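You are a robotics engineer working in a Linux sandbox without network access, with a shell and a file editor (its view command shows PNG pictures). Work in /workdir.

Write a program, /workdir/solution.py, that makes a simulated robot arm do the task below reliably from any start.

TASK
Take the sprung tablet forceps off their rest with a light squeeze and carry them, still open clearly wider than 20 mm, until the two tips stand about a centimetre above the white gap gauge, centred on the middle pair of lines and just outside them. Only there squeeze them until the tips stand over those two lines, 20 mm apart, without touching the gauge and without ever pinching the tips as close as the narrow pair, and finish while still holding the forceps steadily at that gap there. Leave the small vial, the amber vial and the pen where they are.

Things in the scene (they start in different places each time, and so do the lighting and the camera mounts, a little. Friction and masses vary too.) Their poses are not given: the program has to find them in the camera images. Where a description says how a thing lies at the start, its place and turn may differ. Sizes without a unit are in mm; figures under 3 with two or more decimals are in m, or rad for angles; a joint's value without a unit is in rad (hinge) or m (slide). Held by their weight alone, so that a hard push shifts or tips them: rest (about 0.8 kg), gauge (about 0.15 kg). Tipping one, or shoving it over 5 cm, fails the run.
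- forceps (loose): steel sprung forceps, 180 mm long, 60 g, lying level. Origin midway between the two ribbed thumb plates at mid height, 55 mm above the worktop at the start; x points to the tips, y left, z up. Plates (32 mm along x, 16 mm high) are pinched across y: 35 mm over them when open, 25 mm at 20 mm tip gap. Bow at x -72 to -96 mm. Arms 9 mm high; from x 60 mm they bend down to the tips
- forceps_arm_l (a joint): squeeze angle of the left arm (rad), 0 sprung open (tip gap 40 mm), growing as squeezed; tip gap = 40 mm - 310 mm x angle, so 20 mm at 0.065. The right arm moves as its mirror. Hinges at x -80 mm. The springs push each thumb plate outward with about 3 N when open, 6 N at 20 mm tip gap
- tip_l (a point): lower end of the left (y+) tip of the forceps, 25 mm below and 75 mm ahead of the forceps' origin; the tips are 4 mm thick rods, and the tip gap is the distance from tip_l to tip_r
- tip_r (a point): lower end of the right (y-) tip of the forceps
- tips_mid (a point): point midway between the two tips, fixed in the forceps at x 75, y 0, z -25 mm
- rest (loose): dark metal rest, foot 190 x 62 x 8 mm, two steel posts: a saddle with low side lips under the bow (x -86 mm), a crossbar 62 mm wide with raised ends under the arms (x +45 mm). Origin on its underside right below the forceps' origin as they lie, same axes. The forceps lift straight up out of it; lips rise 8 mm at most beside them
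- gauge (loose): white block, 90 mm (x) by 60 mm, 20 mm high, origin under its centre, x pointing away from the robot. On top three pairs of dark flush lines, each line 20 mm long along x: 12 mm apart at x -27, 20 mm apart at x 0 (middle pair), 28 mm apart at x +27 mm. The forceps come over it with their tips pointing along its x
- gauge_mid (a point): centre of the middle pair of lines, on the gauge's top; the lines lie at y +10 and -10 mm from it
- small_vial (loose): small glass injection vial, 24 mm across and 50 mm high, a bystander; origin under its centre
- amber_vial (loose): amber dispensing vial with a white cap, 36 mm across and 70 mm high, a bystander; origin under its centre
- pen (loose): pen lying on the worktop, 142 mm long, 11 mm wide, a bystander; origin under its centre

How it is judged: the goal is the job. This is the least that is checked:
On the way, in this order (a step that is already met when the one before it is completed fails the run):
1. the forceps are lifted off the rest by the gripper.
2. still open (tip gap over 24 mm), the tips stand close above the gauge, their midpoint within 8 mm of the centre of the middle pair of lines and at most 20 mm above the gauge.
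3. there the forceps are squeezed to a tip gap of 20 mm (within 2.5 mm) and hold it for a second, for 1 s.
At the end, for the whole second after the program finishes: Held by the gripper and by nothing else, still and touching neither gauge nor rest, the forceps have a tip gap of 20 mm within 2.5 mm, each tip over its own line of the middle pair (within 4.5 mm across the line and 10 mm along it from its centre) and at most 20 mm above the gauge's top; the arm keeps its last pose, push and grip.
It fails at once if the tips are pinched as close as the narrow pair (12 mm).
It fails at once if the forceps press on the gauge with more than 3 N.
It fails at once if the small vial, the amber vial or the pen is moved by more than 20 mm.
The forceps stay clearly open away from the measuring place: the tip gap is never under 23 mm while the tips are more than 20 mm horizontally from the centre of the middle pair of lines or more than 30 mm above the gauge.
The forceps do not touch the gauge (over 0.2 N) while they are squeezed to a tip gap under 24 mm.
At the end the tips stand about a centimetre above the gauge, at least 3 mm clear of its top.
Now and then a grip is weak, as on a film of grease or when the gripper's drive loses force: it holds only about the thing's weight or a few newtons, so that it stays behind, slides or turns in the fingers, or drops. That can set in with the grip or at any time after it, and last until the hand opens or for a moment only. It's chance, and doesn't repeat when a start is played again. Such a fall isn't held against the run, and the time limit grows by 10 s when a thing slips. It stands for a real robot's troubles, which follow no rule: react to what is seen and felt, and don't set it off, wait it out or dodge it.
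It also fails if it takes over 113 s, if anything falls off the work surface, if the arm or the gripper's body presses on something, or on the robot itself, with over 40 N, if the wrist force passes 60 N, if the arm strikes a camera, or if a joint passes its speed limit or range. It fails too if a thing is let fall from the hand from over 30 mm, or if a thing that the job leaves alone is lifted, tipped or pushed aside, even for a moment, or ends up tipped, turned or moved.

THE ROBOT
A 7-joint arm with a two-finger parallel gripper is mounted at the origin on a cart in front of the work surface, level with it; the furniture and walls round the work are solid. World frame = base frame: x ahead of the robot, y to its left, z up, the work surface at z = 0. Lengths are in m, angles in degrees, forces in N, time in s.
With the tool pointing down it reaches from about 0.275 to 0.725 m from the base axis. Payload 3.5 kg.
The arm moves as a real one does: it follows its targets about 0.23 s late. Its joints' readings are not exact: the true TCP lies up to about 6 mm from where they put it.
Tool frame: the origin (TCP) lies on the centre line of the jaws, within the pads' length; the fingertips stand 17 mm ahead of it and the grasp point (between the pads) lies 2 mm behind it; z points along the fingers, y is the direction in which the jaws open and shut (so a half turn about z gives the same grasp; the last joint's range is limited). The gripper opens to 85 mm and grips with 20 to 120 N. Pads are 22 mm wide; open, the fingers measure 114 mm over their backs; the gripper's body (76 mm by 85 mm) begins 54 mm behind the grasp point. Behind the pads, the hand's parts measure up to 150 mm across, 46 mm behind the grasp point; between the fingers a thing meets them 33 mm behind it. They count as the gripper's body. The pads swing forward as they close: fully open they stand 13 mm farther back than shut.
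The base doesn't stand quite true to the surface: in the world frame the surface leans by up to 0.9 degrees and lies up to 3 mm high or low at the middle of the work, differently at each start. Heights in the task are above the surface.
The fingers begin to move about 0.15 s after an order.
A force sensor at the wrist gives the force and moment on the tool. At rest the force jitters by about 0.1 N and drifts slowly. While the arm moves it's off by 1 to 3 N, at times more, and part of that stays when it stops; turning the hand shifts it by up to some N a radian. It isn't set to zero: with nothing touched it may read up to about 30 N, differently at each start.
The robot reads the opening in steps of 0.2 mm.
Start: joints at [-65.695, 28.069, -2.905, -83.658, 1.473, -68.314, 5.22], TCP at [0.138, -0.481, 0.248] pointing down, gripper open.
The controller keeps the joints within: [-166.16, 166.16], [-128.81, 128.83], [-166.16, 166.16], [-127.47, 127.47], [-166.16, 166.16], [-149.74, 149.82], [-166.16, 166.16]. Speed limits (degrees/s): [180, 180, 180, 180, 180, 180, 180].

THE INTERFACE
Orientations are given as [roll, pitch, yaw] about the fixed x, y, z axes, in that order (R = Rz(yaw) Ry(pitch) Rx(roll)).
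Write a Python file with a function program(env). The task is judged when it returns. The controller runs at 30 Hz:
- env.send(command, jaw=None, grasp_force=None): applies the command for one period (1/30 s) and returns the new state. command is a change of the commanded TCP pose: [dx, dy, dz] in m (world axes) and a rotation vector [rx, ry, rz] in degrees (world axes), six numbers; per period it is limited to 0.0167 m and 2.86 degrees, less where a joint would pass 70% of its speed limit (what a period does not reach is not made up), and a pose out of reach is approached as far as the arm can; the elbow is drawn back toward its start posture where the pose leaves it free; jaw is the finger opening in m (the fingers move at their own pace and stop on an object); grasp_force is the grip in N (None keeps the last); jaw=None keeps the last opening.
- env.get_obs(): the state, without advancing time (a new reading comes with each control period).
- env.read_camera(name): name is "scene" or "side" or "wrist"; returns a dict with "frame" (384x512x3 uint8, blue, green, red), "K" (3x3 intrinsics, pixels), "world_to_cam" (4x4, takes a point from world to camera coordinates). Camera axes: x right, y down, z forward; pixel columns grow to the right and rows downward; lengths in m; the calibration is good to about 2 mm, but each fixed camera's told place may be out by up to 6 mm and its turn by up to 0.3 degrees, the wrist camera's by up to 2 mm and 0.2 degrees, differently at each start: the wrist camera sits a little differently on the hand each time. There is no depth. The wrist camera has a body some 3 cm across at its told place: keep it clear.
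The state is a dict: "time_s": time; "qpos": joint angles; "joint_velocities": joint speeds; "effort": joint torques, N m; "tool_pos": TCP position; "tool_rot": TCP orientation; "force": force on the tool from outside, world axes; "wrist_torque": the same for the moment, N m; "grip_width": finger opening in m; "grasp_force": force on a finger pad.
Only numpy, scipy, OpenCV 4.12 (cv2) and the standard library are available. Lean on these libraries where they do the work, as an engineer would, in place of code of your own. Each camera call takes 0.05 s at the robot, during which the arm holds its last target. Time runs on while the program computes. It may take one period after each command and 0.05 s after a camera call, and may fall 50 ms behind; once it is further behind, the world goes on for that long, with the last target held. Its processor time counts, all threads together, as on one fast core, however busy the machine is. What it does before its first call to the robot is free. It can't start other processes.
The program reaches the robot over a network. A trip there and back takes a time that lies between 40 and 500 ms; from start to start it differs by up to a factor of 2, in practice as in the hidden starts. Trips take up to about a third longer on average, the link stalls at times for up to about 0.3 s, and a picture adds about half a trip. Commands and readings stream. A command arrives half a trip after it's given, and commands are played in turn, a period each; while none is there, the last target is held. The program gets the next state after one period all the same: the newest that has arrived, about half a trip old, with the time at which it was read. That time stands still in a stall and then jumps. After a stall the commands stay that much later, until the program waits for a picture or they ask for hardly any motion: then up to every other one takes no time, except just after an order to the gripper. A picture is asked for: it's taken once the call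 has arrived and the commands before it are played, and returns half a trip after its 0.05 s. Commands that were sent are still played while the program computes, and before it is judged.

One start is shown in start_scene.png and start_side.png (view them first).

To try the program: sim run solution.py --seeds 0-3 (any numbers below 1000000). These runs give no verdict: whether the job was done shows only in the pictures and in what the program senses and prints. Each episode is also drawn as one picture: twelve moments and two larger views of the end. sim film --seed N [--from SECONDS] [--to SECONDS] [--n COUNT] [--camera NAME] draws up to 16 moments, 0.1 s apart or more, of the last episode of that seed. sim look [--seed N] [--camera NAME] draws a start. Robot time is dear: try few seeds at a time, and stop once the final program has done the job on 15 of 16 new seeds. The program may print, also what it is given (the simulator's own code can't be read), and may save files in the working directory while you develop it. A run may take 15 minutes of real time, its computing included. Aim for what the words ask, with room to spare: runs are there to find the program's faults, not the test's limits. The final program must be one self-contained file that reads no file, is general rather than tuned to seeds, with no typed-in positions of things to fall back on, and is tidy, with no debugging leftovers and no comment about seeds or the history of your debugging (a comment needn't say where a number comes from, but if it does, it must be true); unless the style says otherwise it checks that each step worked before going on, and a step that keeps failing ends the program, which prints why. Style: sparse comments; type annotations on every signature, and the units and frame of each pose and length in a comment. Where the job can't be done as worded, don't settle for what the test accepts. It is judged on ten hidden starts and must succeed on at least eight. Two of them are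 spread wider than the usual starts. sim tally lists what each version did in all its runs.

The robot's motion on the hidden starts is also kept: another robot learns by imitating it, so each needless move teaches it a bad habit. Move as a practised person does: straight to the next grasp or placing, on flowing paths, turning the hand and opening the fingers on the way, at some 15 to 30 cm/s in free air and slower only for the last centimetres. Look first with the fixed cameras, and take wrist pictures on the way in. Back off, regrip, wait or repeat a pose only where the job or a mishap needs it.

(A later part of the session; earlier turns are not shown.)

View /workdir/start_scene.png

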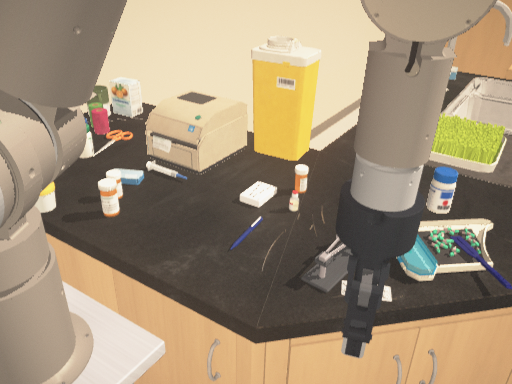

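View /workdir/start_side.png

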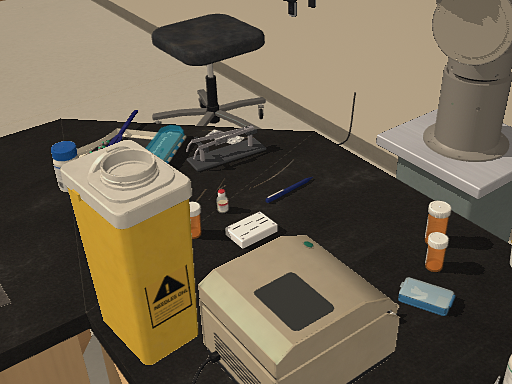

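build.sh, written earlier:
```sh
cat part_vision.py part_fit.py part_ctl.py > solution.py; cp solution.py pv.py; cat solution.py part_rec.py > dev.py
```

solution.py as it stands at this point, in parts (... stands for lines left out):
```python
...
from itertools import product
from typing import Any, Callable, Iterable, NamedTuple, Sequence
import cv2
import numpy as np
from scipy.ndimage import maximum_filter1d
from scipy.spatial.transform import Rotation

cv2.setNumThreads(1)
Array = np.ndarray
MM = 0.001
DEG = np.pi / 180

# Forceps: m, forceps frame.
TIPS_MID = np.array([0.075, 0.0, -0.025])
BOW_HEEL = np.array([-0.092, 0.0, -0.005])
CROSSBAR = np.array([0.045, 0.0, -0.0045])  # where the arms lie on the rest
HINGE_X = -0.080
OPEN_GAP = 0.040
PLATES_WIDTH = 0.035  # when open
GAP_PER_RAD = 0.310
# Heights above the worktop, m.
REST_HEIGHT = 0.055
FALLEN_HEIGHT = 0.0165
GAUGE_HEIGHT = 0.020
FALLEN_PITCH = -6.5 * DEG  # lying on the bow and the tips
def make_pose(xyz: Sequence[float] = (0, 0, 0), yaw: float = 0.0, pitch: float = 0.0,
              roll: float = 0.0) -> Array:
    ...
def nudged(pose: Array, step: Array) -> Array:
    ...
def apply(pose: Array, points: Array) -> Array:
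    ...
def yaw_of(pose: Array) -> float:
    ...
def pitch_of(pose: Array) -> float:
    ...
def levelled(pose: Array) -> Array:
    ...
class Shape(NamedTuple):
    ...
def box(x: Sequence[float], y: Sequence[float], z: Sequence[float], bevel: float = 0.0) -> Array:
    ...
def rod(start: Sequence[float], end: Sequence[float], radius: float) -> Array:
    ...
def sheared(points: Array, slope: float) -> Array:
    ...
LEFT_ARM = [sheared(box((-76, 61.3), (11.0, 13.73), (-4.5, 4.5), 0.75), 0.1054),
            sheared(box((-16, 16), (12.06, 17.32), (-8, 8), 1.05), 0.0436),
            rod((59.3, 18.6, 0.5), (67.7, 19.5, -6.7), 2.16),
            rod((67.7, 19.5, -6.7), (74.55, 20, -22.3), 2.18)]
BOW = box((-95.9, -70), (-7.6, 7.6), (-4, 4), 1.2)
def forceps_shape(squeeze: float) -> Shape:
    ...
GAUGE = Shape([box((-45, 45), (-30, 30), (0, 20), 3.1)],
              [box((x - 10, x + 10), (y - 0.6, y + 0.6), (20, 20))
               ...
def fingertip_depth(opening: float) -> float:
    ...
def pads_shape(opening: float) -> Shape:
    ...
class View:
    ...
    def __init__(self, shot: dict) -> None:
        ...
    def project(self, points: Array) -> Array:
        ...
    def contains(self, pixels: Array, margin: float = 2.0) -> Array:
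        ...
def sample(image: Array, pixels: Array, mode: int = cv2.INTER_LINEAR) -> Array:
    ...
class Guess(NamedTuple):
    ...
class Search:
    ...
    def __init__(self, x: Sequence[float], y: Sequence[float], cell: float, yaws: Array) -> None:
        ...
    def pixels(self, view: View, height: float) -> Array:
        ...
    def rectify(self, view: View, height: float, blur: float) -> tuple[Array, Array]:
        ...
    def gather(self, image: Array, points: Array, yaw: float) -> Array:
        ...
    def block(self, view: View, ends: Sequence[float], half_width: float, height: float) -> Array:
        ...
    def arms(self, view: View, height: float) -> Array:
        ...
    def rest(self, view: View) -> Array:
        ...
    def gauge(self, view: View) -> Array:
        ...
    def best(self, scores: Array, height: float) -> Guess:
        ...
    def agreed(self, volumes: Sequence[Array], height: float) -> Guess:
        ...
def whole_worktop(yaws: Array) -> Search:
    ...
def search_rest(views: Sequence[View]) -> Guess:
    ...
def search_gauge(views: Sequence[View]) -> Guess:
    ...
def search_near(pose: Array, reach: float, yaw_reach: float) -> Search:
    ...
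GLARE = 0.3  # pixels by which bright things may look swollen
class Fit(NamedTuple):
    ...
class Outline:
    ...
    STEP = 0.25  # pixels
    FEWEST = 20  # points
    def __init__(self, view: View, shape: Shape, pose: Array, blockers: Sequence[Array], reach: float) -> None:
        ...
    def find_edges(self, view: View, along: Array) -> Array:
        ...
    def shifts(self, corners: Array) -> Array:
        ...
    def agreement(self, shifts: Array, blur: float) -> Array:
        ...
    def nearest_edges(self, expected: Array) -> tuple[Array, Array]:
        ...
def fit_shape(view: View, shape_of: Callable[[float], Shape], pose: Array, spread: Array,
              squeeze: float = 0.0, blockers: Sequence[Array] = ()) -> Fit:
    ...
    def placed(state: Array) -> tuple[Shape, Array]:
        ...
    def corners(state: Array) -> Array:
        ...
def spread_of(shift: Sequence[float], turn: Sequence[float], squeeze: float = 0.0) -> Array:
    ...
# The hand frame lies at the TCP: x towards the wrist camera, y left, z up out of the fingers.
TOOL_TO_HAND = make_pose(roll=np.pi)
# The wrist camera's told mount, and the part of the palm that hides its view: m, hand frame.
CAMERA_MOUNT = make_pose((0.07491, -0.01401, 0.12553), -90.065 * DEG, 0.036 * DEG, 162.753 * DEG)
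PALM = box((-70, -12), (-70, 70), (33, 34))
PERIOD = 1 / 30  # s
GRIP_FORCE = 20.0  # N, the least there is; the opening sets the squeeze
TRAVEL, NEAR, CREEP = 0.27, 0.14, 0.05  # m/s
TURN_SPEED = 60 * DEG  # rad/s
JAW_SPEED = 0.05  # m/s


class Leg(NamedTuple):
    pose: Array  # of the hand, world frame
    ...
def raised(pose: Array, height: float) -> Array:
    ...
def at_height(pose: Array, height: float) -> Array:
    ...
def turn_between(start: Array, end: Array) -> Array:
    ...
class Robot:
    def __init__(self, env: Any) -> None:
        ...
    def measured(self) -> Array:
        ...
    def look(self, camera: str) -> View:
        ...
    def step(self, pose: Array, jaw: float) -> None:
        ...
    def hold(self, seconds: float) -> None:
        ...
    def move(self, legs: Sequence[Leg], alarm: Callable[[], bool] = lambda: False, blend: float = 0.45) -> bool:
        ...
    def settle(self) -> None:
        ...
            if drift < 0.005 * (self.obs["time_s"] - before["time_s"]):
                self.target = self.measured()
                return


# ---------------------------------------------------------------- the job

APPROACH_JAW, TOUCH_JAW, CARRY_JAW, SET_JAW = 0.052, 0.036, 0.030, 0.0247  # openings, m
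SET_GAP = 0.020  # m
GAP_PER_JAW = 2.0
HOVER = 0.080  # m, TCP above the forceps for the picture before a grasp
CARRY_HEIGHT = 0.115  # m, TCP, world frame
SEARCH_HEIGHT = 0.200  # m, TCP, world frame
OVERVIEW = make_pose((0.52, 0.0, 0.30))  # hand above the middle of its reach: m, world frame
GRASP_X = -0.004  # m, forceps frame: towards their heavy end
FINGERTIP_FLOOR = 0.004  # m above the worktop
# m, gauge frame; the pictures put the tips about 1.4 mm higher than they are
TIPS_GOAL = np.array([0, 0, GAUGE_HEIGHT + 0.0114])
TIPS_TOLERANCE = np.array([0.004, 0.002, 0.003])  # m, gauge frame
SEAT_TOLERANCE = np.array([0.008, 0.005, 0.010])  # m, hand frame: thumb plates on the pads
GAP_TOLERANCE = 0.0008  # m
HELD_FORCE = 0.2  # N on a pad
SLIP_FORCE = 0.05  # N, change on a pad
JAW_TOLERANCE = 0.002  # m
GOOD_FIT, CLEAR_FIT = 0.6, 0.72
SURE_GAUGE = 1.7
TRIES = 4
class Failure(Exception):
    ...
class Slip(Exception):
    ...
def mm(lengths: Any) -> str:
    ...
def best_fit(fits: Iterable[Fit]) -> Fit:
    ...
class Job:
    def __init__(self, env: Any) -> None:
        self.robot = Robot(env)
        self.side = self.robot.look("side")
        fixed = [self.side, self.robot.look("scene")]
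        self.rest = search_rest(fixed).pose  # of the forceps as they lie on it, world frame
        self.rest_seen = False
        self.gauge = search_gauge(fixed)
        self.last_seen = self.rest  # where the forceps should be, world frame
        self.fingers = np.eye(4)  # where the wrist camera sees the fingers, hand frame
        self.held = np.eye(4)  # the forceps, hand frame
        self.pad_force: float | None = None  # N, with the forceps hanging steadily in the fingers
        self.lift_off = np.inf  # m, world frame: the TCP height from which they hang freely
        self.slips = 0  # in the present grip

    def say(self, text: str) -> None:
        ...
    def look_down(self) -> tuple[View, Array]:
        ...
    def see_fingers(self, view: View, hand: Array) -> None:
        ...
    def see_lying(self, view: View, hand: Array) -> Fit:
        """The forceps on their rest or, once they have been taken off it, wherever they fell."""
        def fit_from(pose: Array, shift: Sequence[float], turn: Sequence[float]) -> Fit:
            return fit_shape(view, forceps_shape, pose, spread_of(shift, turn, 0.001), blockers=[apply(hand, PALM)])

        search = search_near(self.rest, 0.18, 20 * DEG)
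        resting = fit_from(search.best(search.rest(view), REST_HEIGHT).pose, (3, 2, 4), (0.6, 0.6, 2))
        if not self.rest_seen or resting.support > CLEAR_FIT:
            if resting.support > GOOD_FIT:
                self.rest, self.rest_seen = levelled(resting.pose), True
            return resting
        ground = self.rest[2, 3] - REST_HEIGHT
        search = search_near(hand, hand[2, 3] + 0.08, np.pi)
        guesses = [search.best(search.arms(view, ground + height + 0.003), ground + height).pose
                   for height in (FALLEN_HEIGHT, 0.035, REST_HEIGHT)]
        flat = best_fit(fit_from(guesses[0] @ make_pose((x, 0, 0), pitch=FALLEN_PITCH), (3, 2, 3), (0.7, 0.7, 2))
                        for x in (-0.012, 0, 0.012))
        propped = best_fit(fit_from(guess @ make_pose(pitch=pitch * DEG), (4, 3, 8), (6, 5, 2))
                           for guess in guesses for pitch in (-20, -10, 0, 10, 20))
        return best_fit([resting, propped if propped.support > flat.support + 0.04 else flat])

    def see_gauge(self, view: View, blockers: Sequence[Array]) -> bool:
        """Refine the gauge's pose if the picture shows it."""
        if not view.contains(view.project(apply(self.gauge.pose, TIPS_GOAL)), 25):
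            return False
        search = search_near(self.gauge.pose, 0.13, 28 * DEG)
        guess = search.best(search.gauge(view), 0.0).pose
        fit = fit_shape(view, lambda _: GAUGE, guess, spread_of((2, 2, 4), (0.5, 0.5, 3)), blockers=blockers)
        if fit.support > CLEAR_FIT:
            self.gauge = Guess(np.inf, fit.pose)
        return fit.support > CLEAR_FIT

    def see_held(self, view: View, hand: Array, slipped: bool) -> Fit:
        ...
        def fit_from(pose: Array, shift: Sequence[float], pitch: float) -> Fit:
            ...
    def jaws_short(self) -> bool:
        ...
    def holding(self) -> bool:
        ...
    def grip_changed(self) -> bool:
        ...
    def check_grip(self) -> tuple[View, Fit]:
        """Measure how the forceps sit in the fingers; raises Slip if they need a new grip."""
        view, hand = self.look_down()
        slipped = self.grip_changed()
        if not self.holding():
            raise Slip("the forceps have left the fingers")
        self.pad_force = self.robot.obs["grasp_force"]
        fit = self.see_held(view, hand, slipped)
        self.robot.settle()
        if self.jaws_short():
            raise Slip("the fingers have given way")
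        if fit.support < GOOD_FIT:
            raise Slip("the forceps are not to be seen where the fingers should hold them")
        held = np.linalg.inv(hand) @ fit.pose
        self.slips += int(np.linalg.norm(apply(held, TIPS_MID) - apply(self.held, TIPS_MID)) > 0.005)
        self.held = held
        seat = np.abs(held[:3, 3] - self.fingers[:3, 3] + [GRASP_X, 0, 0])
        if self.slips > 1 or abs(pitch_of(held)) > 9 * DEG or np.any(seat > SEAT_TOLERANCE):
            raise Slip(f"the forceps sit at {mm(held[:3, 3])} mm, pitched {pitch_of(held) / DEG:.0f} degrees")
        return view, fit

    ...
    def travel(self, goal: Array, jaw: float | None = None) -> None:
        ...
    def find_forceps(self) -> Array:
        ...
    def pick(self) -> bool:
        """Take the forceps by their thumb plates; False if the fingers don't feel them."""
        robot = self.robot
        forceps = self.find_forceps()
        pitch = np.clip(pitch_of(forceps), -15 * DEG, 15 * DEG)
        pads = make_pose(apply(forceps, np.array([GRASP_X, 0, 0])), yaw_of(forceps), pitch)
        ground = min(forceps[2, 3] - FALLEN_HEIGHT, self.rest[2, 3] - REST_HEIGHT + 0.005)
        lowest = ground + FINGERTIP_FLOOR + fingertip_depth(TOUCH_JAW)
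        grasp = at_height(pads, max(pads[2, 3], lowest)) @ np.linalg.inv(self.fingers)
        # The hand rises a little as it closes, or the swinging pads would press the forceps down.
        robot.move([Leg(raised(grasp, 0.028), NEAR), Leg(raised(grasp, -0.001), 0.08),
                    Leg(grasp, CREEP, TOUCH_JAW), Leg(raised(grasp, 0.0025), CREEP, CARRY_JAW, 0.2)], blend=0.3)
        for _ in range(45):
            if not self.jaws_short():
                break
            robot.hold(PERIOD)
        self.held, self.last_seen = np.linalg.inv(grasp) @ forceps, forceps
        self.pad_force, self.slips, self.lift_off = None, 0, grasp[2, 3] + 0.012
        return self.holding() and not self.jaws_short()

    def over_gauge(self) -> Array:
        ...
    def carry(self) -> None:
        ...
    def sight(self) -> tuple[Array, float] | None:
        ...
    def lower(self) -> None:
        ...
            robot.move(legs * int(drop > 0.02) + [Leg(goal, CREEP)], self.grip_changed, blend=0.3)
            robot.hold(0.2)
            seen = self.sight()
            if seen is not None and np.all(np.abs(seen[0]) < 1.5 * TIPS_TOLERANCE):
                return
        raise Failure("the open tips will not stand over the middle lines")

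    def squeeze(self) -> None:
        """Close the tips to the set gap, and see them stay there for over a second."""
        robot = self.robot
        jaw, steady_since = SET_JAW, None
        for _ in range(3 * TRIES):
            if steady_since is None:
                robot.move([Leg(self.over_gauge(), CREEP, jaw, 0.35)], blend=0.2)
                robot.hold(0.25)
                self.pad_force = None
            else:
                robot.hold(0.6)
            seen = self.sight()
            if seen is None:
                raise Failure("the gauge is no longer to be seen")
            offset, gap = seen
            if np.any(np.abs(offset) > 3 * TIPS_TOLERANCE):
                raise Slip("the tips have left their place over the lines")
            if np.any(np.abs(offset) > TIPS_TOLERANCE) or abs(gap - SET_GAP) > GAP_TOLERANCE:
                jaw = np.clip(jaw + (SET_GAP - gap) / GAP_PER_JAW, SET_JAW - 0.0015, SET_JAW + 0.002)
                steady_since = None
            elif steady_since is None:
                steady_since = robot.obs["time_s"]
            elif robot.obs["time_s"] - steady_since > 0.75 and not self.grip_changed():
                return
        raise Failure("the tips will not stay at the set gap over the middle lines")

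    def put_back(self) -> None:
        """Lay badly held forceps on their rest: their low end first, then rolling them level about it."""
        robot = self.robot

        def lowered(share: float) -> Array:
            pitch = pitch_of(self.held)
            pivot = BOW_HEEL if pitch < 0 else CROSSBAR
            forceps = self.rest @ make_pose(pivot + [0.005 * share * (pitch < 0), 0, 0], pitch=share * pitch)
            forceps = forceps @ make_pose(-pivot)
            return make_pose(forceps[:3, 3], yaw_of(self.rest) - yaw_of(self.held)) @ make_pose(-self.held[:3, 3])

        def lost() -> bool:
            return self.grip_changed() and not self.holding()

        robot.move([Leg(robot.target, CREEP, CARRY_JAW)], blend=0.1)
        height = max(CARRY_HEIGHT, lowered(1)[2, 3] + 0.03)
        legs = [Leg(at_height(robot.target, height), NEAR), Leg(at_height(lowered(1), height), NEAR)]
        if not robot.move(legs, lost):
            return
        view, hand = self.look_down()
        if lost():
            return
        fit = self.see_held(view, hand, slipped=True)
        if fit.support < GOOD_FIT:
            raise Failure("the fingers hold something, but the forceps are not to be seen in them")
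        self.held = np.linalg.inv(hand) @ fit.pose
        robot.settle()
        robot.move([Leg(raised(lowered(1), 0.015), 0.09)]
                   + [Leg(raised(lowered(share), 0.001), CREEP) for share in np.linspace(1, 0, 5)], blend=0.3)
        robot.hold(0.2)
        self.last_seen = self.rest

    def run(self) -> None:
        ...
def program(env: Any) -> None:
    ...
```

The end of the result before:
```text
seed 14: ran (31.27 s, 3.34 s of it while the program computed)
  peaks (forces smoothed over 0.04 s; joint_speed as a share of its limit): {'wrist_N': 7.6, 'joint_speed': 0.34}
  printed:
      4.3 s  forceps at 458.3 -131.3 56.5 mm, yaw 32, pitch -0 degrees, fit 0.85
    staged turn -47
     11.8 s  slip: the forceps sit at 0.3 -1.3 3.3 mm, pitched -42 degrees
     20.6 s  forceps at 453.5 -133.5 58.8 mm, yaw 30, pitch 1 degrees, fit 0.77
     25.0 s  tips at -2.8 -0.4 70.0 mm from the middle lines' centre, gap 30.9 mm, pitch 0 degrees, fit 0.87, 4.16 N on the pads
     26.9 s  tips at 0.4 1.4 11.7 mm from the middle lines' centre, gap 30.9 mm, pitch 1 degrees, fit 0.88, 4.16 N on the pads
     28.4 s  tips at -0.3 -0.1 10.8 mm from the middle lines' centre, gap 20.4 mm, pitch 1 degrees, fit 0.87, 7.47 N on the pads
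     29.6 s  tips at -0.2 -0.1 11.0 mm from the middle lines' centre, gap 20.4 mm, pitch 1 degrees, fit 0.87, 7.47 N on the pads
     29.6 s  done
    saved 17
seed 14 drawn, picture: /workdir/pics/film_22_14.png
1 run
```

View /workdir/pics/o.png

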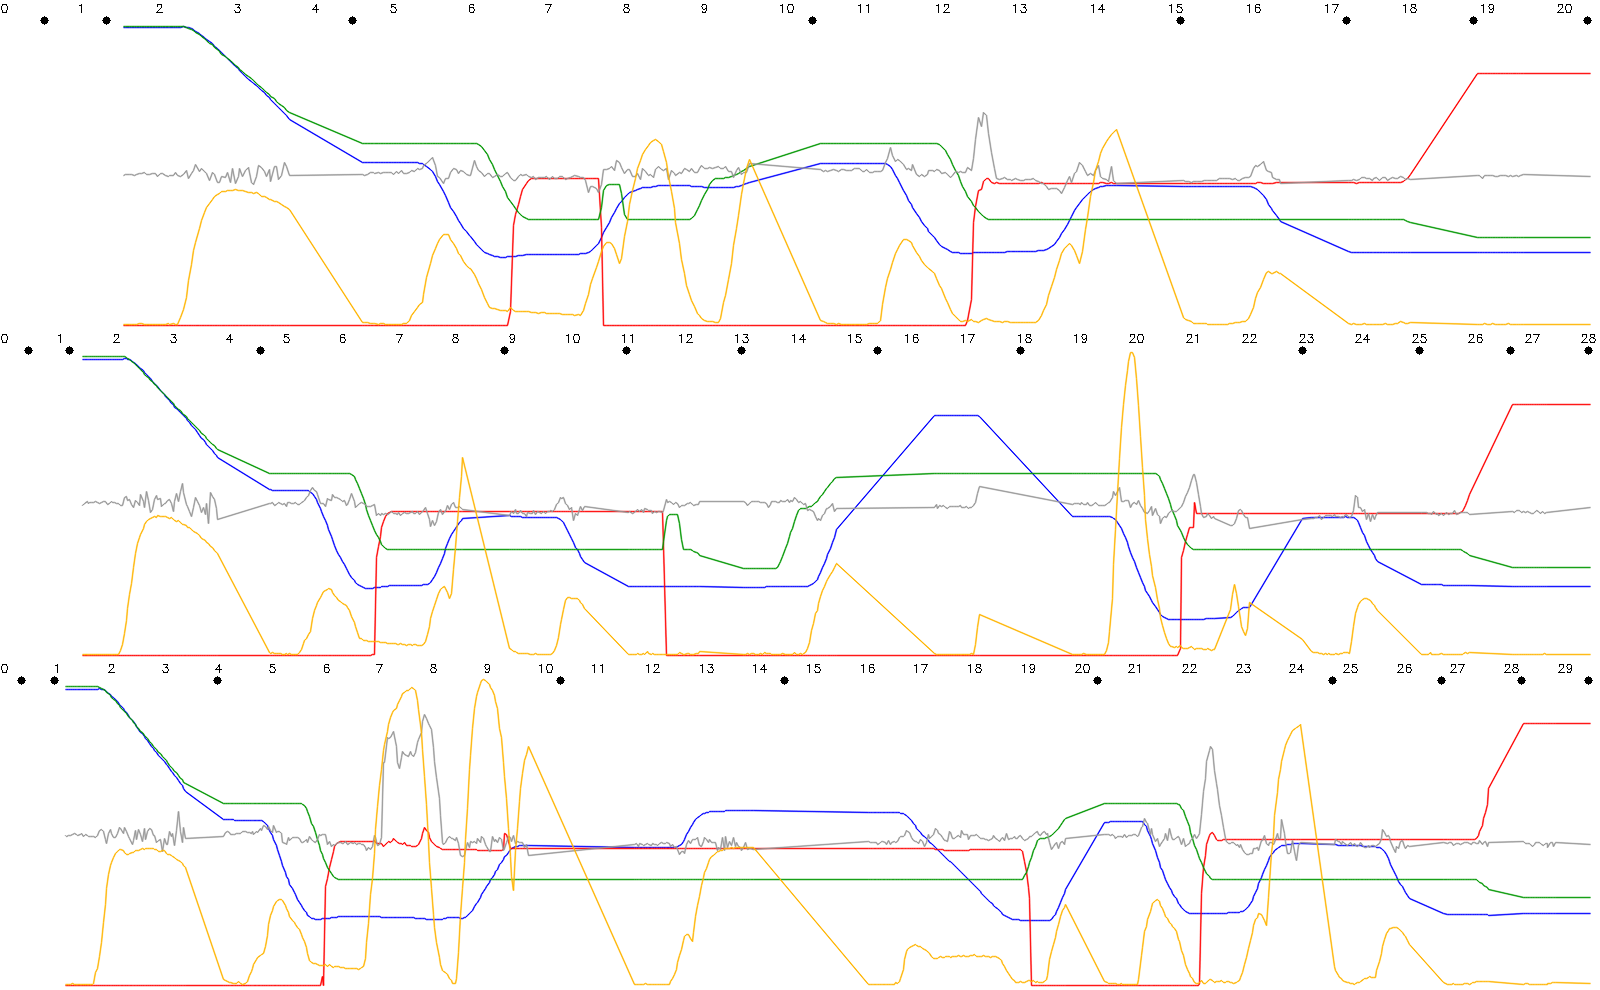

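```bash
cd /workdir; python - <<'E'
s=open('part_ctl.py').read()
def rep(a,b):
    global s
    assert s.count(a)==1,a
    s=s.replace(a,b)
rep("# m, gauge frame; the pictures put the tips about 1.4 mm higher than they are\nTIPS_GOAL = np.array([0, 0, GAUGE_HEIGHT + 0.0114])\n","TIPS_GOAL = np.array([0, 0, GAUGE_HEIGHT + 0.010])  # m, gauge frame\n")
rep("GAP_TOLERANCE = 0.0008","CREEP_TOLERANCE = np.array([0.0013, 0.0015, 0.0028])  # m, hand frame: tips between two pictures\nGAP_TOLERANCE = 0.0008")
s=s.replace("TRAVEL, NEAR, CREEP","TRAVEL, NEAR, SLOW").replace(", CREEP)",", SLOW)").replace(", CREEP,",", SLOW,")
rep('''            if resting.support > GOOD_FIT:
''','''            if not self.rest_seen and resting.support > GOOD_FIT:
''')
rep('''        search = search_near(self.gauge.pose, 0.13, 28 * DEG)
        guess = search.best(search.gauge(view), 0.0).pose
''','''        search = search_near(self.gauge.pose, 0.13, (12 if np.isinf(self.gauge.score) else 48) * DEG)
        guess = search.best(search.gauge(view), 0.0).pose
''')
rep('''        self.pad_force = self.robot.obs["grasp_force"]
        fit = self.see_held(view, hand, slipped)
        self.robot.settle()
''','''        fit = self.see_held(view, hand, slipped)
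        self.robot.settle()
        self.pad_force = self.robot.obs["grasp_force"]
        if not self.holding():
            raise Slip("the forceps have left the fingers")
''')
rep('''        self.slips += int(np.linalg.norm(apply(held, TIPS_MID) - apply(self.held, TIPS_MID)) > 0.005)
        self.held = held
''','''        crept = np.any(np.abs(apply(held, TIPS_MID) - apply(self.held, TIPS_MID)) > CREEP_TOLERANCE)
        self.slips += int(slipped or (crept and self.held_seen))
        self.held, self.held_seen = held, True
''')
rep("        self.pad_force: float","        self.held_seen = False\n        self.pad_force: float")
rep('''        self.held, self.last_seen = np.linalg.inv(grasp) @ forceps, forceps
''','''        self.held, self.held_seen, self.last_seen = np.linalg.inv(grasp) @ forceps, False, forceps
''')
i=s.index("    def squeeze(");j=s.index("    def put_back")
s=s[:i]+'''    def squeeze(self) -> None:
        """Close the tips to the set gap, and see them stay there for over a second."""
        robot = self.robot
        jaw, in_place = SET_JAW, False
        for _ in range(3 * TRIES):
            if in_place:
                robot.hold(0.75)
            else:
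                robot.move([Leg(self.over_gauge(), SLOW, jaw, 0.35)], blend=0.2)
                robot.hold(0.3)
                self.pad_force = None
            slips = self.slips
            seen = self.sight()
            if seen is None:
                raise Failure("the gauge is no longer to be seen")
            offset, gap = seen
            if np.any(np.abs(offset) > 3 * TIPS_TOLERANCE):
                raise Slip("the tips have left their place over the lines")
            was_in_place = in_place
            in_place = np.all(np.abs(offset) < TIPS_TOLERANCE) and abs(gap - SET_GAP) < GAP_TOLERANCE
            if not in_place:
                jaw = np.clip(jaw + (SET_GAP - gap) / GAP_PER_JAW, SET_JAW - 0.0015, SET_JAW + 0.002)
            elif was_in_place and self.slips == slips:
                return
        raise Failure("the tips will not stay at the set gap over the middle lines")

'''+s[j:]
s=s.replace("0.030, 0.0247","0.030, 0.0245").replace("GAP_PER_JAW = 2.0","GAP_PER_JAW = 1.95")
open('part_ctl.py','w').write(s)
s=open('part_vision.py').read()
rep("TIPS_MID = np.array([0.075, 0.0, -0.025])\n","TIPS_MID = np.array([0.075, 0.0, -0.025 - 0.0014])  # the fit puts the tips about 1.4 mm too high\n")
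open('part_vision.py','w').write(s)
E
bash build.sh; cat -n solution.py
```

```text
     1	"""Lift the sprung forceps off their rest and set their tips to 20 mm over the gauge.
     2	
     3	Lengths are in m and angles in rad unless a comment says otherwise. A pose is a 4x4 matrix that
     4	takes points from the thing's own frame to the frame named in its comment.
     5	"""
     6	from itertools import product
     7	from typing import Any, Callable, Iterable, NamedTuple, Sequence
     8	
     9	import cv2
    10	import numpy as np
    11	from scipy.ndimage import maximum_filter1d
    12	from scipy.spatial.transform import Rotation
    13	
    14	cv2.setNumThreads(1)
    15	Array = np.ndarray
    16	MM = 0.001
    17	DEG = np.pi / 180
    18	
    19	# Forceps: m, forceps frame.
    20	TIPS_MID = np.array([0.075, 0.0, -0.025 - 0.0014])  # the fit puts the tips about 1.4 mm too high
    21	BOW_HEEL = np.array([-0.092, 0.0, -0.005])
    22	CROSSBAR = np.array([0.045, 0.0, -0.0045])  # where the arms lie on the rest
    23	HINGE_X = -0.080
    24	OPEN_GAP = 0.040
    25	PLATES_WIDTH = 0.035  # when open
    26	GAP_PER_RAD = 0.310
    27	# Heights above the worktop, m.
    28	REST_HEIGHT = 0.055
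    29	FALLEN_HEIGHT = 0.0165
    30	GAUGE_HEIGHT = 0.020
    31	FALLEN_PITCH = -6.5 * DEG  # lying on the bow and the tips
    32	
    33	
    34	# ---------------------------------------------------------------- geometry
    35	
    36	def make_pose(xyz: Sequence[float] = (0, 0, 0), yaw: float = 0.0, pitch: float = 0.0,
    37	              roll: float = 0.0) -> Array:
    38	    pose = np.eye(4)
    39	    pose[:3, :3] = Rotation.from_euler("xyz", [roll, pitch, yaw]).as_matrix()
    40	    pose[:3, 3] = xyz
    41	    return pose
    42	
    43	
    44	def nudged(pose: Array, step: Array) -> Array:
    45	    """The pose after a shift (m) and a rotation vector (rad), both in its own frame."""
    46	    change = np.eye(4)
    47	    change[:3, :3] = cv2.Rodrigues(np.asarray(step[3:6], float))[0]
    48	    change[:3, 3] = step[:3]
    49	    return pose @ change
    50	
    51	
    52	def apply(pose: Array, points: Array) -> Array:
    53	    return points @ pose[:3, :3].T + pose[:3, 3]
    54	
    55	
    56	def yaw_of(pose: Array) -> float:
    57	    return float(np.arctan2(pose[1, 0], pose[0, 0]))
    58	
    59	
    60	def pitch_of(pose: Array) -> float:
    61	    """Positive when the pose's x axis points down."""
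    62	    return float(np.arctan2(-pose[2, 0], np.hypot(pose[0, 0], pose[1, 0])))
    63	
    64	
    65	def levelled(pose: Array) -> Array:
    66	    return make_pose(pose[:3, 3], yaw_of(pose))
    67	
    68	
    69	# ---------------------------------------------------------------- shapes
    70	
    71	class Shape(NamedTuple):
    72	    """Convex solids and dark flat marks, as corner points (m, the thing's frame)."""
    73	    solids: list[Array]
    74	    marks: list[Array]
    75	
    76	
    77	def box(x: Sequence[float], y: Sequence[float], z: Sequence[float], bevel: float = 0.0) -> Array:
    78	    """Corner points in m of a box whose extents and bevel are given in mm."""
    79	    low, high = np.sort([x, y, z], axis=1).T
    80	    signs = np.array(list(product((-1, 1), repeat=3)))
    81	    corners = (low + high) / 2 + signs * ((high - low) / 2 - bevel)
    82	    return np.vstack([corners + signs * axis * bevel for axis in np.eye(3)]) * MM
    83	
    84	
    85	def rod(start: Sequence[float], end: Sequence[float], radius: float) -> Array:
    86	    """Surface points in m of a round-ended rod given in mm."""
    87	    ball = np.array([p for p in product((-1, 0, 1), repeat=3) if any(p)], float)
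    88	    ball *= 1.02 * radius / np.linalg.norm(ball, axis=1, keepdims=True)
    89	    return np.vstack([ball + np.array(start), ball + np.array(end)]) * MM
    90	
    91	
    92	def sheared(points: Array, slope: float) -> Array:
    93	    return points + np.outer(points[:, 0] * slope, [0, 1, 0])
    94	
    95	
    96	LEFT_ARM = [sheared(box((-76, 61.3), (11.0, 13.73), (-4.5, 4.5), 0.75), 0.1054),
    97	            sheared(box((-16, 16), (12.06, 17.32), (-8, 8), 1.05), 0.0436),
    98	            rod((59.3, 18.6, 0.5), (67.7, 19.5, -6.7), 2.16),
    99	            rod((67.7, 19.5, -6.7), (74.55, 20, -22.3), 2.18)]
   100	BOW = box((-95.9, -70), (-7.6, 7.6), (-4, 4), 1.2)
   101	
   102	
   103	def forceps_shape(squeeze: float) -> Shape:
   104	    hinge = np.array([HINGE_X, 4.5 * MM, 0])
   105	    cos, sin = np.cos(squeeze), np.sin(squeeze)
   106	    turn = np.array([[cos, -sin, 0], [sin, cos, 0], [0, 0, 1]])
   107	    left = [(part - hinge) @ turn + hinge for part in LEFT_ARM]
   108	    return Shape(left + [part * [1, -1, 1] for part in left] + [BOW], [])
   109	
   110	
   111	GAUGE = Shape([box((-45, 45), (-30, 30), (0, 20), 3.1)],
   112	              [box((x - 10, x + 10), (y - 0.6, y + 0.6), (20, 20))
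   113	               for x, half in ((-27, 6), (0, 10), (27, 14)) for y in (-half, half)])
   114	
   115	
   116	def fingertip_depth(opening: float) -> float:
   117	    """How far the fingertips stand below the TCP, m; they swing down as the jaws close."""
   118	    return 0.017 - 0.0132 * (opening / 0.085) ** 2.7
   119	
   120	
   121	def pads_shape(opening: float) -> Shape:
   122	    """The light front edges of the two finger pads, in the hand frame."""
   123	    half, tip = opening / 2 / MM, 3 - fingertip_depth(opening) / MM
   124	    return Shape([box((11, 11), (s * (half + 1.5), s * (half + 6.7)), (tip, tip + 33.6)) for s in (-1, 1)], [])
   125	
   126	
   127	# ---------------------------------------------------------------- pictures
   128	
   129	class View:
   130	    """A picture with its calibration (world frame)."""
   131	
   132	    def __init__(self, shot: dict) -> None:
   133	        frame = shot["frame"]
   134	        world_to_cam = np.asarray(shot["world_to_cam"], float)
   135	        self.pose = np.linalg.inv(world_to_cam)
   136	        self.matrix = np.asarray(shot["K"], float) @ world_to_cam[:3]
   137	        self.grey = cv2.cvtColor(frame, cv2.COLOR_BGR2GRAY).astype(np.float32)
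   138	        blue, _, red = cv2.split(cv2.blur(frame, (3, 3)).astype(np.float32) + 20)
   139	        self.blue = (blue > 1.15 * red).astype(np.float32)
   140	        coloured = np.maximum(self.blue, red > 1.5 * blue)
   141	        self.plain = 1 - cv2.dilate(coloured, np.ones((5, 5), np.uint8))
   142	
   143	    def project(self, points: Array) -> Array:
   144	        rays = points @ self.matrix[:, :3].T + self.matrix[:, 3]
   145	        return rays[..., :2] / np.maximum(rays[..., 2:], 1e-3)
   146	
   147	    def contains(self, pixels: Array, margin: float = 2.0) -> Array:
   148	        size = np.array(self.grey.shape[::-1])
   149	        return np.all((pixels > margin) & (pixels < size - 1 - margin), axis=-1)
   150	
   151	
   152	def sample(image: Array, pixels: Array, mode: int = cv2.INTER_LINEAR) -> Array:
   153	    return cv2.remap(image, pixels.astype(np.float32), None, mode, borderMode=cv2.BORDER_REPLICATE)
   154	
   155	
   156	# ---------------------------------------------------------------- coarse search
   157	
   158	class Guess(NamedTuple):
   159	    score: float
   160	    pose: Array  # world frame
   161	
   162	
   163	class Search:
   164	    """Template search over the world rectangle x, y (m) and the given yaws."""
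   165	
   166	    def __init__(self, x: Sequence[float], y: Sequence[float], cell: float, yaws: Array) -> None:
   167	        self.cell, self.yaws = cell, yaws
   168	        self.xy = np.stack(np.meshgrid(np.arange(*x, cell), np.arange(*y, cell), indexing="ij"), -1)
   169	
   170	    def pixels(self, view: View, height: float) -> Array:
   171	        return view.project(np.dstack([self.xy, np.full(self.xy.shape[:2], height)]))
   172	
   173	    def rectify(self, view: View, height: float, blur: float) -> tuple[Array, Array]:
   174	        """Log brightness on the level plane at the world height, and where it is of use."""
   175	        pixels = self.pixels(view, height)
   176	        image = cv2.GaussianBlur(np.log(sample(view.grey, pixels) + 12), (0, 0), blur)
   177	        return image, sample(view.plain, pixels) * view.contains(pixels)
   178	
   179	    def gather(self, image: Array, points: Array, yaw: float) -> Array:
   180	        """For each cell, the image's sum at the points (m, the frame of a thing at that cell)."""
   181	        cells = np.rint(points @ make_pose(yaw=yaw)[:2, :2].T / self.cell).astype(int)
   182	        pad = int(np.abs(cells).max())
   183	        padded = cv2.copyMakeBorder(image.astype(np.float32), pad, pad, pad, pad, cv2.BORDER_CONSTANT)
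   184	        total = np.zeros(image.shape, np.float32)
   185	        for row, col in cells + pad:
   186	            total += padded[row:row + image.shape[0], col:col + image.shape[1]]
   187	        return total
   188	
   189	    def block(self, view: View, ends: Sequence[float], half_width: float, height: float) -> Array:
   190	        """How well the outline of a block lighter than the worktop fits (ends along x, m)."""
   191	        along, across = np.linspace(*ends, 14)[1:-1], np.linspace(-half_width, half_width, 7)[1:-1]
   192	        sides = [(np.array([(a, -s * half_width) for a in along]), (0, s)) for s in (-1, 1)]
   193	        sides += [(np.array([(end, a) for a in across]), (s, 0)) for end, s in zip(ends, (1, -1))]
   194	        slopes = []
   195	        for level in (0.0, height):
   196	            image, usable = self.rectify(view, level, 0.7)
   197	            slope = np.array(np.gradient(image))
   198	            slopes.append(slope * usable / (np.hypot(*slope) + 0.07))
   199	        to_camera = view.pose[:2, 3] - self.xy.mean(axis=(0, 1))
   200	        scores = np.zeros((len(self.yaws), *self.xy.shape[:2]), np.float32)
   201	        for score, yaw in zip(scores, self.yaws):
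   202	            for points, inward in sides:
   203	                normal = (make_pose(yaw=yaw)[:2, :2] @ inward).astype(np.float32)
   204	                slope = slopes[int(normal @ to_camera > 0)]
   205	                score += self.gather(slope[0] * normal[0] + slope[1] * normal[1], points, yaw)
   206	        return scores / sum(len(points) for points, _ in sides)
   207	
   208	    def arms(self, view: View, height: float) -> Array:
   209	        """How well the open forceps fit, as two bright lines at the world height."""
   210	        along = np.arange(-0.092, 0.072, 0.008)
   211	        spread = np.maximum(0.0125 + 0.1 * along, 0.004)
   212	        points = np.vstack([np.c_[along, spread], np.c_[along, -spread]])
   213	        image, usable = self.rectify(view, height, 0.8)
   214	        along_x, along_y = np.gradient(image)
   215	        (xx, xy), yy = np.gradient(along_x), np.gradient(along_y, axis=1)
   216	        scores = []
   217	        for yaw in self.yaws:
   218	            cos, sin = np.float32(np.cos(yaw)), np.float32(np.sin(yaw))
   219	            across = sin * sin * xx - 2 * sin * cos * xy + cos * cos * yy
   220	            ridge = np.maximum(-across - np.abs(xx + yy - across), 0)
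   221	            scores.append(self.gather(usable * ridge / (ridge + 0.05), points, yaw))
   222	        return np.array(scores) / len(points)
   223	
   224	    def rest(self, view: View) -> Array:
   225	        foot = np.maximum(self.block(view, (-0.115, 0.075), 0.031, 0.008), 0)
   226	        return 0.7 * foot + 1.3 * self.arms(view, REST_HEIGHT + 0.002)
   227	
   228	    def gauge(self, view: View) -> Array:
   229	        """The outline's fit, plus a white top on a dark ground, less any blue on it."""
   230	        image, usable = self.rectify(view, GAUGE_HEIGHT, 1.0)
   231	        white = np.clip(2 * (image - np.log(np.percentile(view.grey[::4, ::4], 97))) + 1.5, 0, 1) * usable
   232	        blue = cv2.blur(sample(view.blue, self.pixels(view, GAUGE_HEIGHT / 2)), (round(0.1 / self.cell),) * 2)
   233	        inside = np.array(list(product(np.linspace(-0.038, 0.038, 5), np.linspace(-0.023, 0.023, 4))))
   234	        turns = np.arange(20) * np.pi / 10
   235	        around = np.c_[0.08 * np.cos(turns), 0.065 * np.sin(turns)]
   236	        top = [self.gather(white, inside, yaw) - self.gather(white, around, yaw) for yaw in self.yaws]
   237	        outline = self.block(view, (-0.045, 0.045), 0.030, GAUGE_HEIGHT)
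   238	        scores = np.maximum(outline, 0) + np.maximum(top, 0) / len(inside) - 8 * np.maximum(blue - 0.05, 0)
   239	        return np.maximum(scores, 0)
   240	
   241	    def best(self, scores: Array, height: float) -> Guess:
   242	        """The best pose, at the world height (m), by one view's scores."""
   243	        turn, row, col = np.unravel_index(scores.argmax(), scores.shape)
   244	        return Guess(float(scores.max()), make_pose([*self.xy[row, col], height], self.yaws[turn]))
   245	
   246	    def agreed(self, volumes: Sequence[Array], height: float) -> Guess:
   247	        """The best pose in the arm's reach by several views, whose calibrations disagree a little."""
   248	        slack = cv2.getStructuringElement(cv2.MORPH_ELLIPSE, (9, 9))
   249	        total = 0
   250	        for volume in volumes:
   251	            loose = np.array([cv2.dilate(plane, slack) for plane in volume])
   252	            total += 0.15 * volume ** 2 + 0.85 * maximum_filter1d(loose, 3, axis=0) ** 2
   253	        in_reach = np.abs(np.linalg.norm(self.xy, axis=-1) - 0.52) < 0.25
   254	        rough = self.best(np.sqrt(total) * in_reach, height)
   255	        near = np.linalg.norm(self.xy - rough.pose[:2, 3], axis=-1) < 0.02
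   256	        near = near & (np.abs(self.yaws - yaw_of(rough.pose)) < 13 * DEG)[:, None, None]
   257	        votes = [self.best(volume * near, height) for volume in volumes]
   258	        mean = np.average([[*vote.pose[:3, 3], yaw_of(vote.pose)] for vote in votes], axis=0,
   259	                          weights=[vote.score ** 4 + 1e-9 for vote in votes])
   260	        return Guess(rough.score, make_pose(mean[:3], mean[3]))
   261	
   262	
   263	def whole_worktop(yaws: Array) -> Search:
   264	    return Search((0.20, 0.80), (-0.46, 0.46), 0.004, yaws)
   265	
   266	
   267	def search_rest(views: Sequence[View]) -> Guess:
   268	    search = whole_worktop(np.arange(-72, 73, 6) * DEG)
   269	    return search.agreed([search.rest(view) for view in views], REST_HEIGHT)
   270	
   271	
   272	def search_gauge(views: Sequence[View]) -> Guess:
   273	    search = whole_worktop(np.arange(-60, 61, 10) * DEG)
   274	    return search.agreed([search.gauge(view) for view in views], 0.0)
   275	
   276	
   277	def search_near(pose: Array, reach: float, yaw_reach: float) -> Search:
   278	    """A fine search in the square of half side `reach` (m) round a world pose."""
   279	    x, y = pose[:2, 3]
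   280	    yaws = yaw_of(pose) + np.arange(-yaw_reach, yaw_reach + 1e-6, 4 * DEG)
   281	    return Search((x - reach, x + reach), (y - reach, y + reach), 0.002, yaws)
   282	
   283	
< truncated lines 284-609 >
...T
   610	
   611	    def see_held(self, view: View, hand: Array, slipped: bool) -> Fit:
   612	        opening = min(self.robot.obs["grip_width"], PLATES_WIDTH)
   613	        squeeze = (OPEN_GAP - SET_GAP - GAP_PER_JAW * (opening - SET_JAW)) / GAP_PER_RAD
   614	
   615	        def fit_from(pose: Array, shift: Sequence[float], pitch: float) -> Fit:
   616	            spread = spread_of(shift, (0.7, pitch, 0.7), 0.006)
   617	            return fit_shape(view, forceps_shape, pose, spread, squeeze, [apply(hand, PALM)])
   618	
   619	        fit = fit_from(hand @ self.held, (2, 1, 2), 1.5)
   620	        if fit.support > CLEAR_FIT and not slipped:
   621	            return fit
   622	        moved = best_fit(fit_from(hand @ self.fingers @ make_pose((x, 0, -0.004), pitch=pitch * DEG), (5, 1, 6), 4)
   623	                         for x in (-0.004, 0.010) for pitch in range(-64, 57, 8))
   624	        moved = best_fit([moved, fit_from(moved.pose, (2, 1, 3), 2)])
   625	        return moved if moved.support > fit.support + 0.02 else fit
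   626	
   627	    # ---- feeling
   628	
   629	    def jaws_short(self) -> bool:
   630	        """Whether the fingers stand wider than they were told to."""
   631	        return self.robot.obs["grip_width"] > self.robot.jaw + JAW_TOLERANCE
   632	
   633	    def holding(self) -> bool:
   634	        return self.robot.obs["grasp_force"] > HELD_FORCE or self.jaws_short()
   635	
   636	    def grip_changed(self) -> bool:
   637	        """Whether the pads feel the forceps move; notes where the hand last had them."""
   638	        if not self.holding():
   639	            return True
   640	        force, hand = self.robot.obs["grasp_force"], self.robot.measured()
   641	        self.last_seen = at_height(levelled(hand), REST_HEIGHT)
   642	        if self.pad_force is None and hand[2, 3] > self.lift_off:
   643	            self.pad_force = force
   644	        return self.pad_force is not None and abs(force - self.pad_force) > SLIP_FORCE
   645	
   646	    def check_grip(self) -> tuple[View, Fit]:
   647	        """Measure how the forceps sit in the fingers; raises Slip if they need a new grip."""
   648	        view, hand = self.look_down()
   649	        slipped = self.grip_changed()
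   650	        if not self.holding():
   651	            raise Slip("the forceps have left the fingers")
   652	        fit = self.see_held(view, hand, slipped)
   653	        self.robot.settle()
   654	        self.pad_force = self.robot.obs["grasp_force"]
   655	        if not self.holding():
   656	            raise Slip("the forceps have left the fingers")
   657	        if self.jaws_short():
   658	            raise Slip("the fingers have given way")
   659	        if fit.support < GOOD_FIT:
   660	            raise Slip("the forceps are not to be seen where the fingers should hold them")
   661	        held = np.linalg.inv(hand) @ fit.pose
   662	        crept = np.any(np.abs(apply(held, TIPS_MID) - apply(self.held, TIPS_MID)) > CREEP_TOLERANCE)
   663	        self.slips += int(slipped or (crept and self.held_seen))
   664	        self.held, self.held_seen = held, True
   665	        seat = np.abs(held[:3, 3] - self.fingers[:3, 3] + [GRASP_X, 0, 0])
   666	        if self.slips > 1 or abs(pitch_of(held)) > 9 * DEG or np.any(seat > SEAT_TOLERANCE):
   667	            raise Slip(f"the forceps sit at {mm(held[:3, 3])} mm, pitched {pitch_of(held) / DEG:.0f} degrees")
   668	        return view, fit
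   669	
   670	    # ---- acting
   671	
   672	    def travel(self, goal: Array, jaw: float | None = None) -> None:
   673	        """Take the empty hand to a world pose in free air: up first if it is low, and round the base."""
   674	        here = self.robot.target
   675	        legs = [Leg(at_height(here, CARRY_HEIGHT), NEAR, jaw)] if here[2, 3] < CARRY_HEIGHT - 0.01 else []
   676	        middle = make_pose((here[:3, 3] + goal[:3, 3]) / 2, (yaw_of(here) + yaw_of(goal)) / 2)
   677	        radius = np.linalg.norm(middle[:2, 3])
   678	        if radius < 0.34:
   679	            middle[:2, 3] *= 0.34 / radius
   680	            legs.append(Leg(middle, TRAVEL))
   681	        self.robot.move(legs + [Leg(goal, TRAVEL, jaw)])
   682	
   683	    def find_forceps(self) -> Array:
   684	        """Hover over the forceps and give their world pose."""
   685	        hover = at_height(levelled(self.last_seen), max(self.last_seen[2, 3] + HOVER, CARRY_HEIGHT))
   686	        wider = [at_height(hover, SEARCH_HEIGHT) @ make_pose((-0.03, 0, 0)), OVERVIEW]
   687	        if not self.rest_seen:
   688	            wider.pop(0)
   689	        elif np.linalg.norm((hover - self.rest)[:2, 3]) > 0.03:
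   690	            hover = wider.pop(0)
   691	        for _ in range(6):
   692	            self.travel(hover, APPROACH_JAW)
   693	            view, hand = self.look_down()
   694	            self.see_fingers(view, hand)
   695	            if hover is OVERVIEW and not self.rest_seen:
   696	                self.rest = search_rest([view, self.side, self.robot.look("scene")]).pose
   697	            fit = self.see_lying(view, hand)
   698	            if not self.see_gauge(view, [apply(hand, PALM)]) and self.gauge.score < SURE_GAUGE:
   699	                self.gauge = search_gauge([self.side, self.robot.look("scene")])
   700	            self.robot.settle()
   701	            self.say(f"forceps at {mm(fit.pose[:3, 3])} mm, yaw {yaw_of(fit.pose) / DEG:.0f}, "
   702	                     f"pitch {pitch_of(fit.pose) / DEG:.0f} degrees, fit {fit.support:.2f}")
   703	            if fit.support > GOOD_FIT:
   704	                offset = np.linalg.inv(hand) @ fit.pose
   705	                if np.linalg.norm(offset[:2, 3]) < 0.045 and offset[2, 3] > -0.13 and abs(yaw_of(offset)) < 25 * DEG:
   706	                    return fit.pose
   707	                if abs(yaw_of(fit.pose) - np.arctan2(fit.pose[1, 3], fit.pose[0, 3])) > 150 * DEG:
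   708	                    raise Failure("the forceps point at the robot, farther round than the wrist turns")
   709	                hover = at_height(levelled(fit.pose), max(fit.pose[2, 3] + HOVER, CARRY_HEIGHT))
   710	            elif wider:
   711	                hover = wider.pop(0)
   712	            else:
   713	                break
   714	        raise Failure("the forceps are not to be found lying the right way up")
   715	
   716	    def pick(self) -> bool:
   717	        """Take the forceps by their thumb plates; False if the fingers don't feel them."""
   718	        robot = self.robot
   719	        forceps = self.find_forceps()
   720	        pitch = np.clip(pitch_of(forceps), -15 * DEG, 15 * DEG)
   721	        pads = make_pose(apply(forceps, np.array([GRASP_X, 0, 0])), yaw_of(forceps), pitch)
   722	        ground = min(forceps[2, 3] - FALLEN_HEIGHT, self.rest[2, 3] - REST_HEIGHT + 0.005)
   723	        lowest = ground + FINGERTIP_FLOOR + fingertip_depth(TOUCH_JAW)
   724	        grasp = at_height(pads, max(pads[2, 3], lowest)) @ np.linalg.inv(self.fingers)
   725	        # The hand rises a little as it closes, or the swinging pads would press the forceps down.
   726	        robot.move([Leg(raised(grasp, 0.028), NEAR), Leg(raised(grasp, -0.001), 0.08),
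   727	                    Leg(grasp, SLOW, TOUCH_JAW), Leg(raised(grasp, 0.0025), SLOW, CARRY_JAW, 0.2)], blend=0.3)
   728	        for _ in range(45):
   729	            if not self.jaws_short():
   730	                break
   731	            robot.hold(PERIOD)
   732	        self.held, self.held_seen, self.last_seen = np.linalg.inv(grasp) @ forceps, False, forceps
   733	        self.pad_force, self.slips, self.lift_off = None, 0, grasp[2, 3] + 0.012
   734	        return self.holding() and not self.jaws_short()
   735	
   736	    def over_gauge(self) -> Array:
   737	        """The upright hand's world pose that brings the tips to their goal."""
   738	        hand = make_pose(yaw=yaw_of(self.gauge.pose) - yaw_of(self.held))
   739	        hand[:3, 3] = apply(self.gauge.pose, TIPS_GOAL) - apply(hand @ self.held, TIPS_MID)
   740	        return hand
   741	
   742	    def carry(self) -> None:
   743	        """Lift the forceps and bring them above the gauge, stopping to look if they are felt to move."""
   744	        for _ in range(TRIES):
   745	            legs = [Leg(at_height(levelled(self.robot.target), CARRY_HEIGHT), NEAR),
   746	                    Leg(at_height(self.over_gauge(), CARRY_HEIGHT), TRAVEL)]
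   747	            if self.robot.move(legs, self.grip_changed):
   748	                return
   749	            if not self.holding():
   750	                raise Slip("the forceps have left the fingers")
   751	            self.check_grip()
   752	        raise Slip("the forceps keep moving in the fingers")
   753	
   754	    def sight(self) -> tuple[Array, float] | None:
   755	        """The tips' offset from their goal (m, gauge frame) and their gap (m); None if the gauge is not seen."""
   756	        view, fit = self.check_grip()
   757	        blockers = [apply(fit.pose, part) for part in forceps_shape(fit.squeeze).solids]
   758	        if not self.see_gauge(view, blockers):
   759	            return None
   760	        tips = apply(np.linalg.inv(self.gauge.pose) @ fit.pose, TIPS_MID)
   761	        gap = OPEN_GAP - GAP_PER_RAD * fit.squeeze
   762	        self.say(f"tips at {mm(tips - [0, 0, GAUGE_HEIGHT])} mm from the middle lines' centre, gap {mm(gap)} mm, "
   763	                 f"pitch {pitch_of(self.held) / DEG:.0f} degrees, fit {fit.support:.2f}, "
   764	                 f"{self.robot.obs['grasp_force']:.2f} N on the pads")
   765	        return tips - TIPS_GOAL, gap
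   766	
   767	    def lower(self) -> None:
   768	        """Bring the open tips down to their goal."""
   769	        robot = self.robot
   770	        if self.sight() is None:
   771	            robot.move([Leg(OVERVIEW, NEAR)], self.grip_changed)
   772	            self.gauge = search_gauge([self.check_grip()[0], self.side, robot.look("scene")])
   773	            robot.move([Leg(at_height(self.over_gauge(), CARRY_HEIGHT), NEAR)], self.grip_changed)
   774	            if self.sight() is None:
   775	                raise Failure("the gauge is not to be found")
   776	        for _ in range(TRIES):
   777	            goal = self.over_gauge()
   778	            drop = robot.target[2, 3] - goal[2, 3]
   779	            legs = [Leg(raised(goal, min(0.6 * drop, 0.035)), NEAR), Leg(raised(goal, 0.012), 0.09)]
   780	            robot.move(legs * int(drop > 0.02) + [Leg(goal, SLOW)], self.grip_changed, blend=0.3)
   781	            robot.hold(0.2)
   782	            seen = self.sight()
   783	            if seen is not None and np.all(np.abs(seen[0]) < 1.5 * TIPS_TOLERANCE):
   784	                return
   785	        raise Failure("the open tips will not stand over the middle lines")
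   786	
   787	    def squeeze(self) -> None:
   788	        """Close the tips to the set gap, and see them stay there for over a second."""
   789	        robot = self.robot
   790	        jaw, in_place = SET_JAW, False
   791	        for _ in range(3 * TRIES):
   792	            if in_place:
   793	                robot.hold(0.75)
   794	            else:
   795	                robot.move([Leg(self.over_gauge(), SLOW, jaw, 0.35)], blend=0.2)
   796	                robot.hold(0.3)
   797	                self.pad_force = None
   798	            slips = self.slips
   799	            seen = self.sight()
   800	            if seen is None:
   801	                raise Failure("the gauge is no longer to be seen")
   802	            offset, gap = seen
   803	            if np.any(np.abs(offset) > 3 * TIPS_TOLERANCE):
   804	                raise Slip("the tips have left their place over the lines")
   805	            was_in_place = in_place
   806	            in_place = np.all(np.abs(offset) < TIPS_TOLERANCE) and abs(gap - SET_GAP) < GAP_TOLERANCE
   807	            if not in_place:
   808	                jaw = np.clip(jaw + (SET_GAP - gap) / GAP_PER_JAW, SET_JAW - 0.0015, SET_JAW + 0.002)
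   809	            elif was_in_place and self.slips == slips:
   810	                return
   811	        raise Failure("the tips will not stay at the set gap over the middle lines")
   812	
   813	    def put_back(self) -> None:
   814	        """Lay badly held forceps on their rest: their low end first, then rolling them level about it."""
   815	        robot = self.robot
   816	
   817	        def lowered(share: float) -> Array:
   818	            pitch = pitch_of(self.held)
   819	            pivot = BOW_HEEL if pitch < 0 else CROSSBAR
   820	            forceps = self.rest @ make_pose(pivot + [0.005 * share * (pitch < 0), 0, 0], pitch=share * pitch)
   821	            forceps = forceps @ make_pose(-pivot)
   822	            return make_pose(forceps[:3, 3], yaw_of(self.rest) - yaw_of(self.held)) @ make_pose(-self.held[:3, 3])
   823	
   824	        def lost() -> bool:
   825	            return self.grip_changed() and not self.holding()
   826	
   827	        robot.move([Leg(robot.target, SLOW, CARRY_JAW)], blend=0.1)
   828	        height = max(CARRY_HEIGHT, lowered(1)[2, 3] + 0.03)
   829	        legs = [Leg(at_height(robot.target, height), NEAR), Leg(at_height(lowered(1), height), NEAR)]
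   830	        if not robot.move(legs, lost):
   831	            return
   832	        view, hand = self.look_down()
   833	        if lost():
   834	            return
   835	        fit = self.see_held(view, hand, slipped=True)
   836	        if fit.support < GOOD_FIT:
   837	            raise Failure("the fingers hold something, but the forceps are not to be seen in them")
   838	        self.held = np.linalg.inv(hand) @ fit.pose
   839	        robot.settle()
   840	        robot.move([Leg(raised(lowered(1), 0.015), 0.09)]
   841	                   + [Leg(raised(lowered(share), 0.001), SLOW) for share in np.linspace(1, 0, 5)], blend=0.3)
   842	        robot.hold(0.2)
   843	        self.last_seen = self.rest
   844	
   845	    def run(self) -> None:
   846	        for _ in range(TRIES):
   847	            if self.pick():
   848	                try:
   849	                    self.carry()
   850	                    self.lower()
   851	                    self.squeeze()
   852	                    self.say("done")
   853	                    return
   854	                except Slip as slip:
   855	                    self.say(f"slip: {slip}")
   856	                if self.holding():
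   857	                    self.put_back()
   858	            else:
   859	                self.say("the fingers did not close on the thumb plates")
   860	            self.robot.move([Leg(self.robot.target, SLOW, TOUCH_JAW + 0.006)], blend=0.1)
   861	        raise Failure(f"none of {TRIES} grips held the forceps")
   862	
   863	
   864	def program(env: Any) -> None:
   865	    try:
   866	        Job(env).run()
   867	    except Failure as reason:
   868	        print(f"Stopped: {reason}")
```

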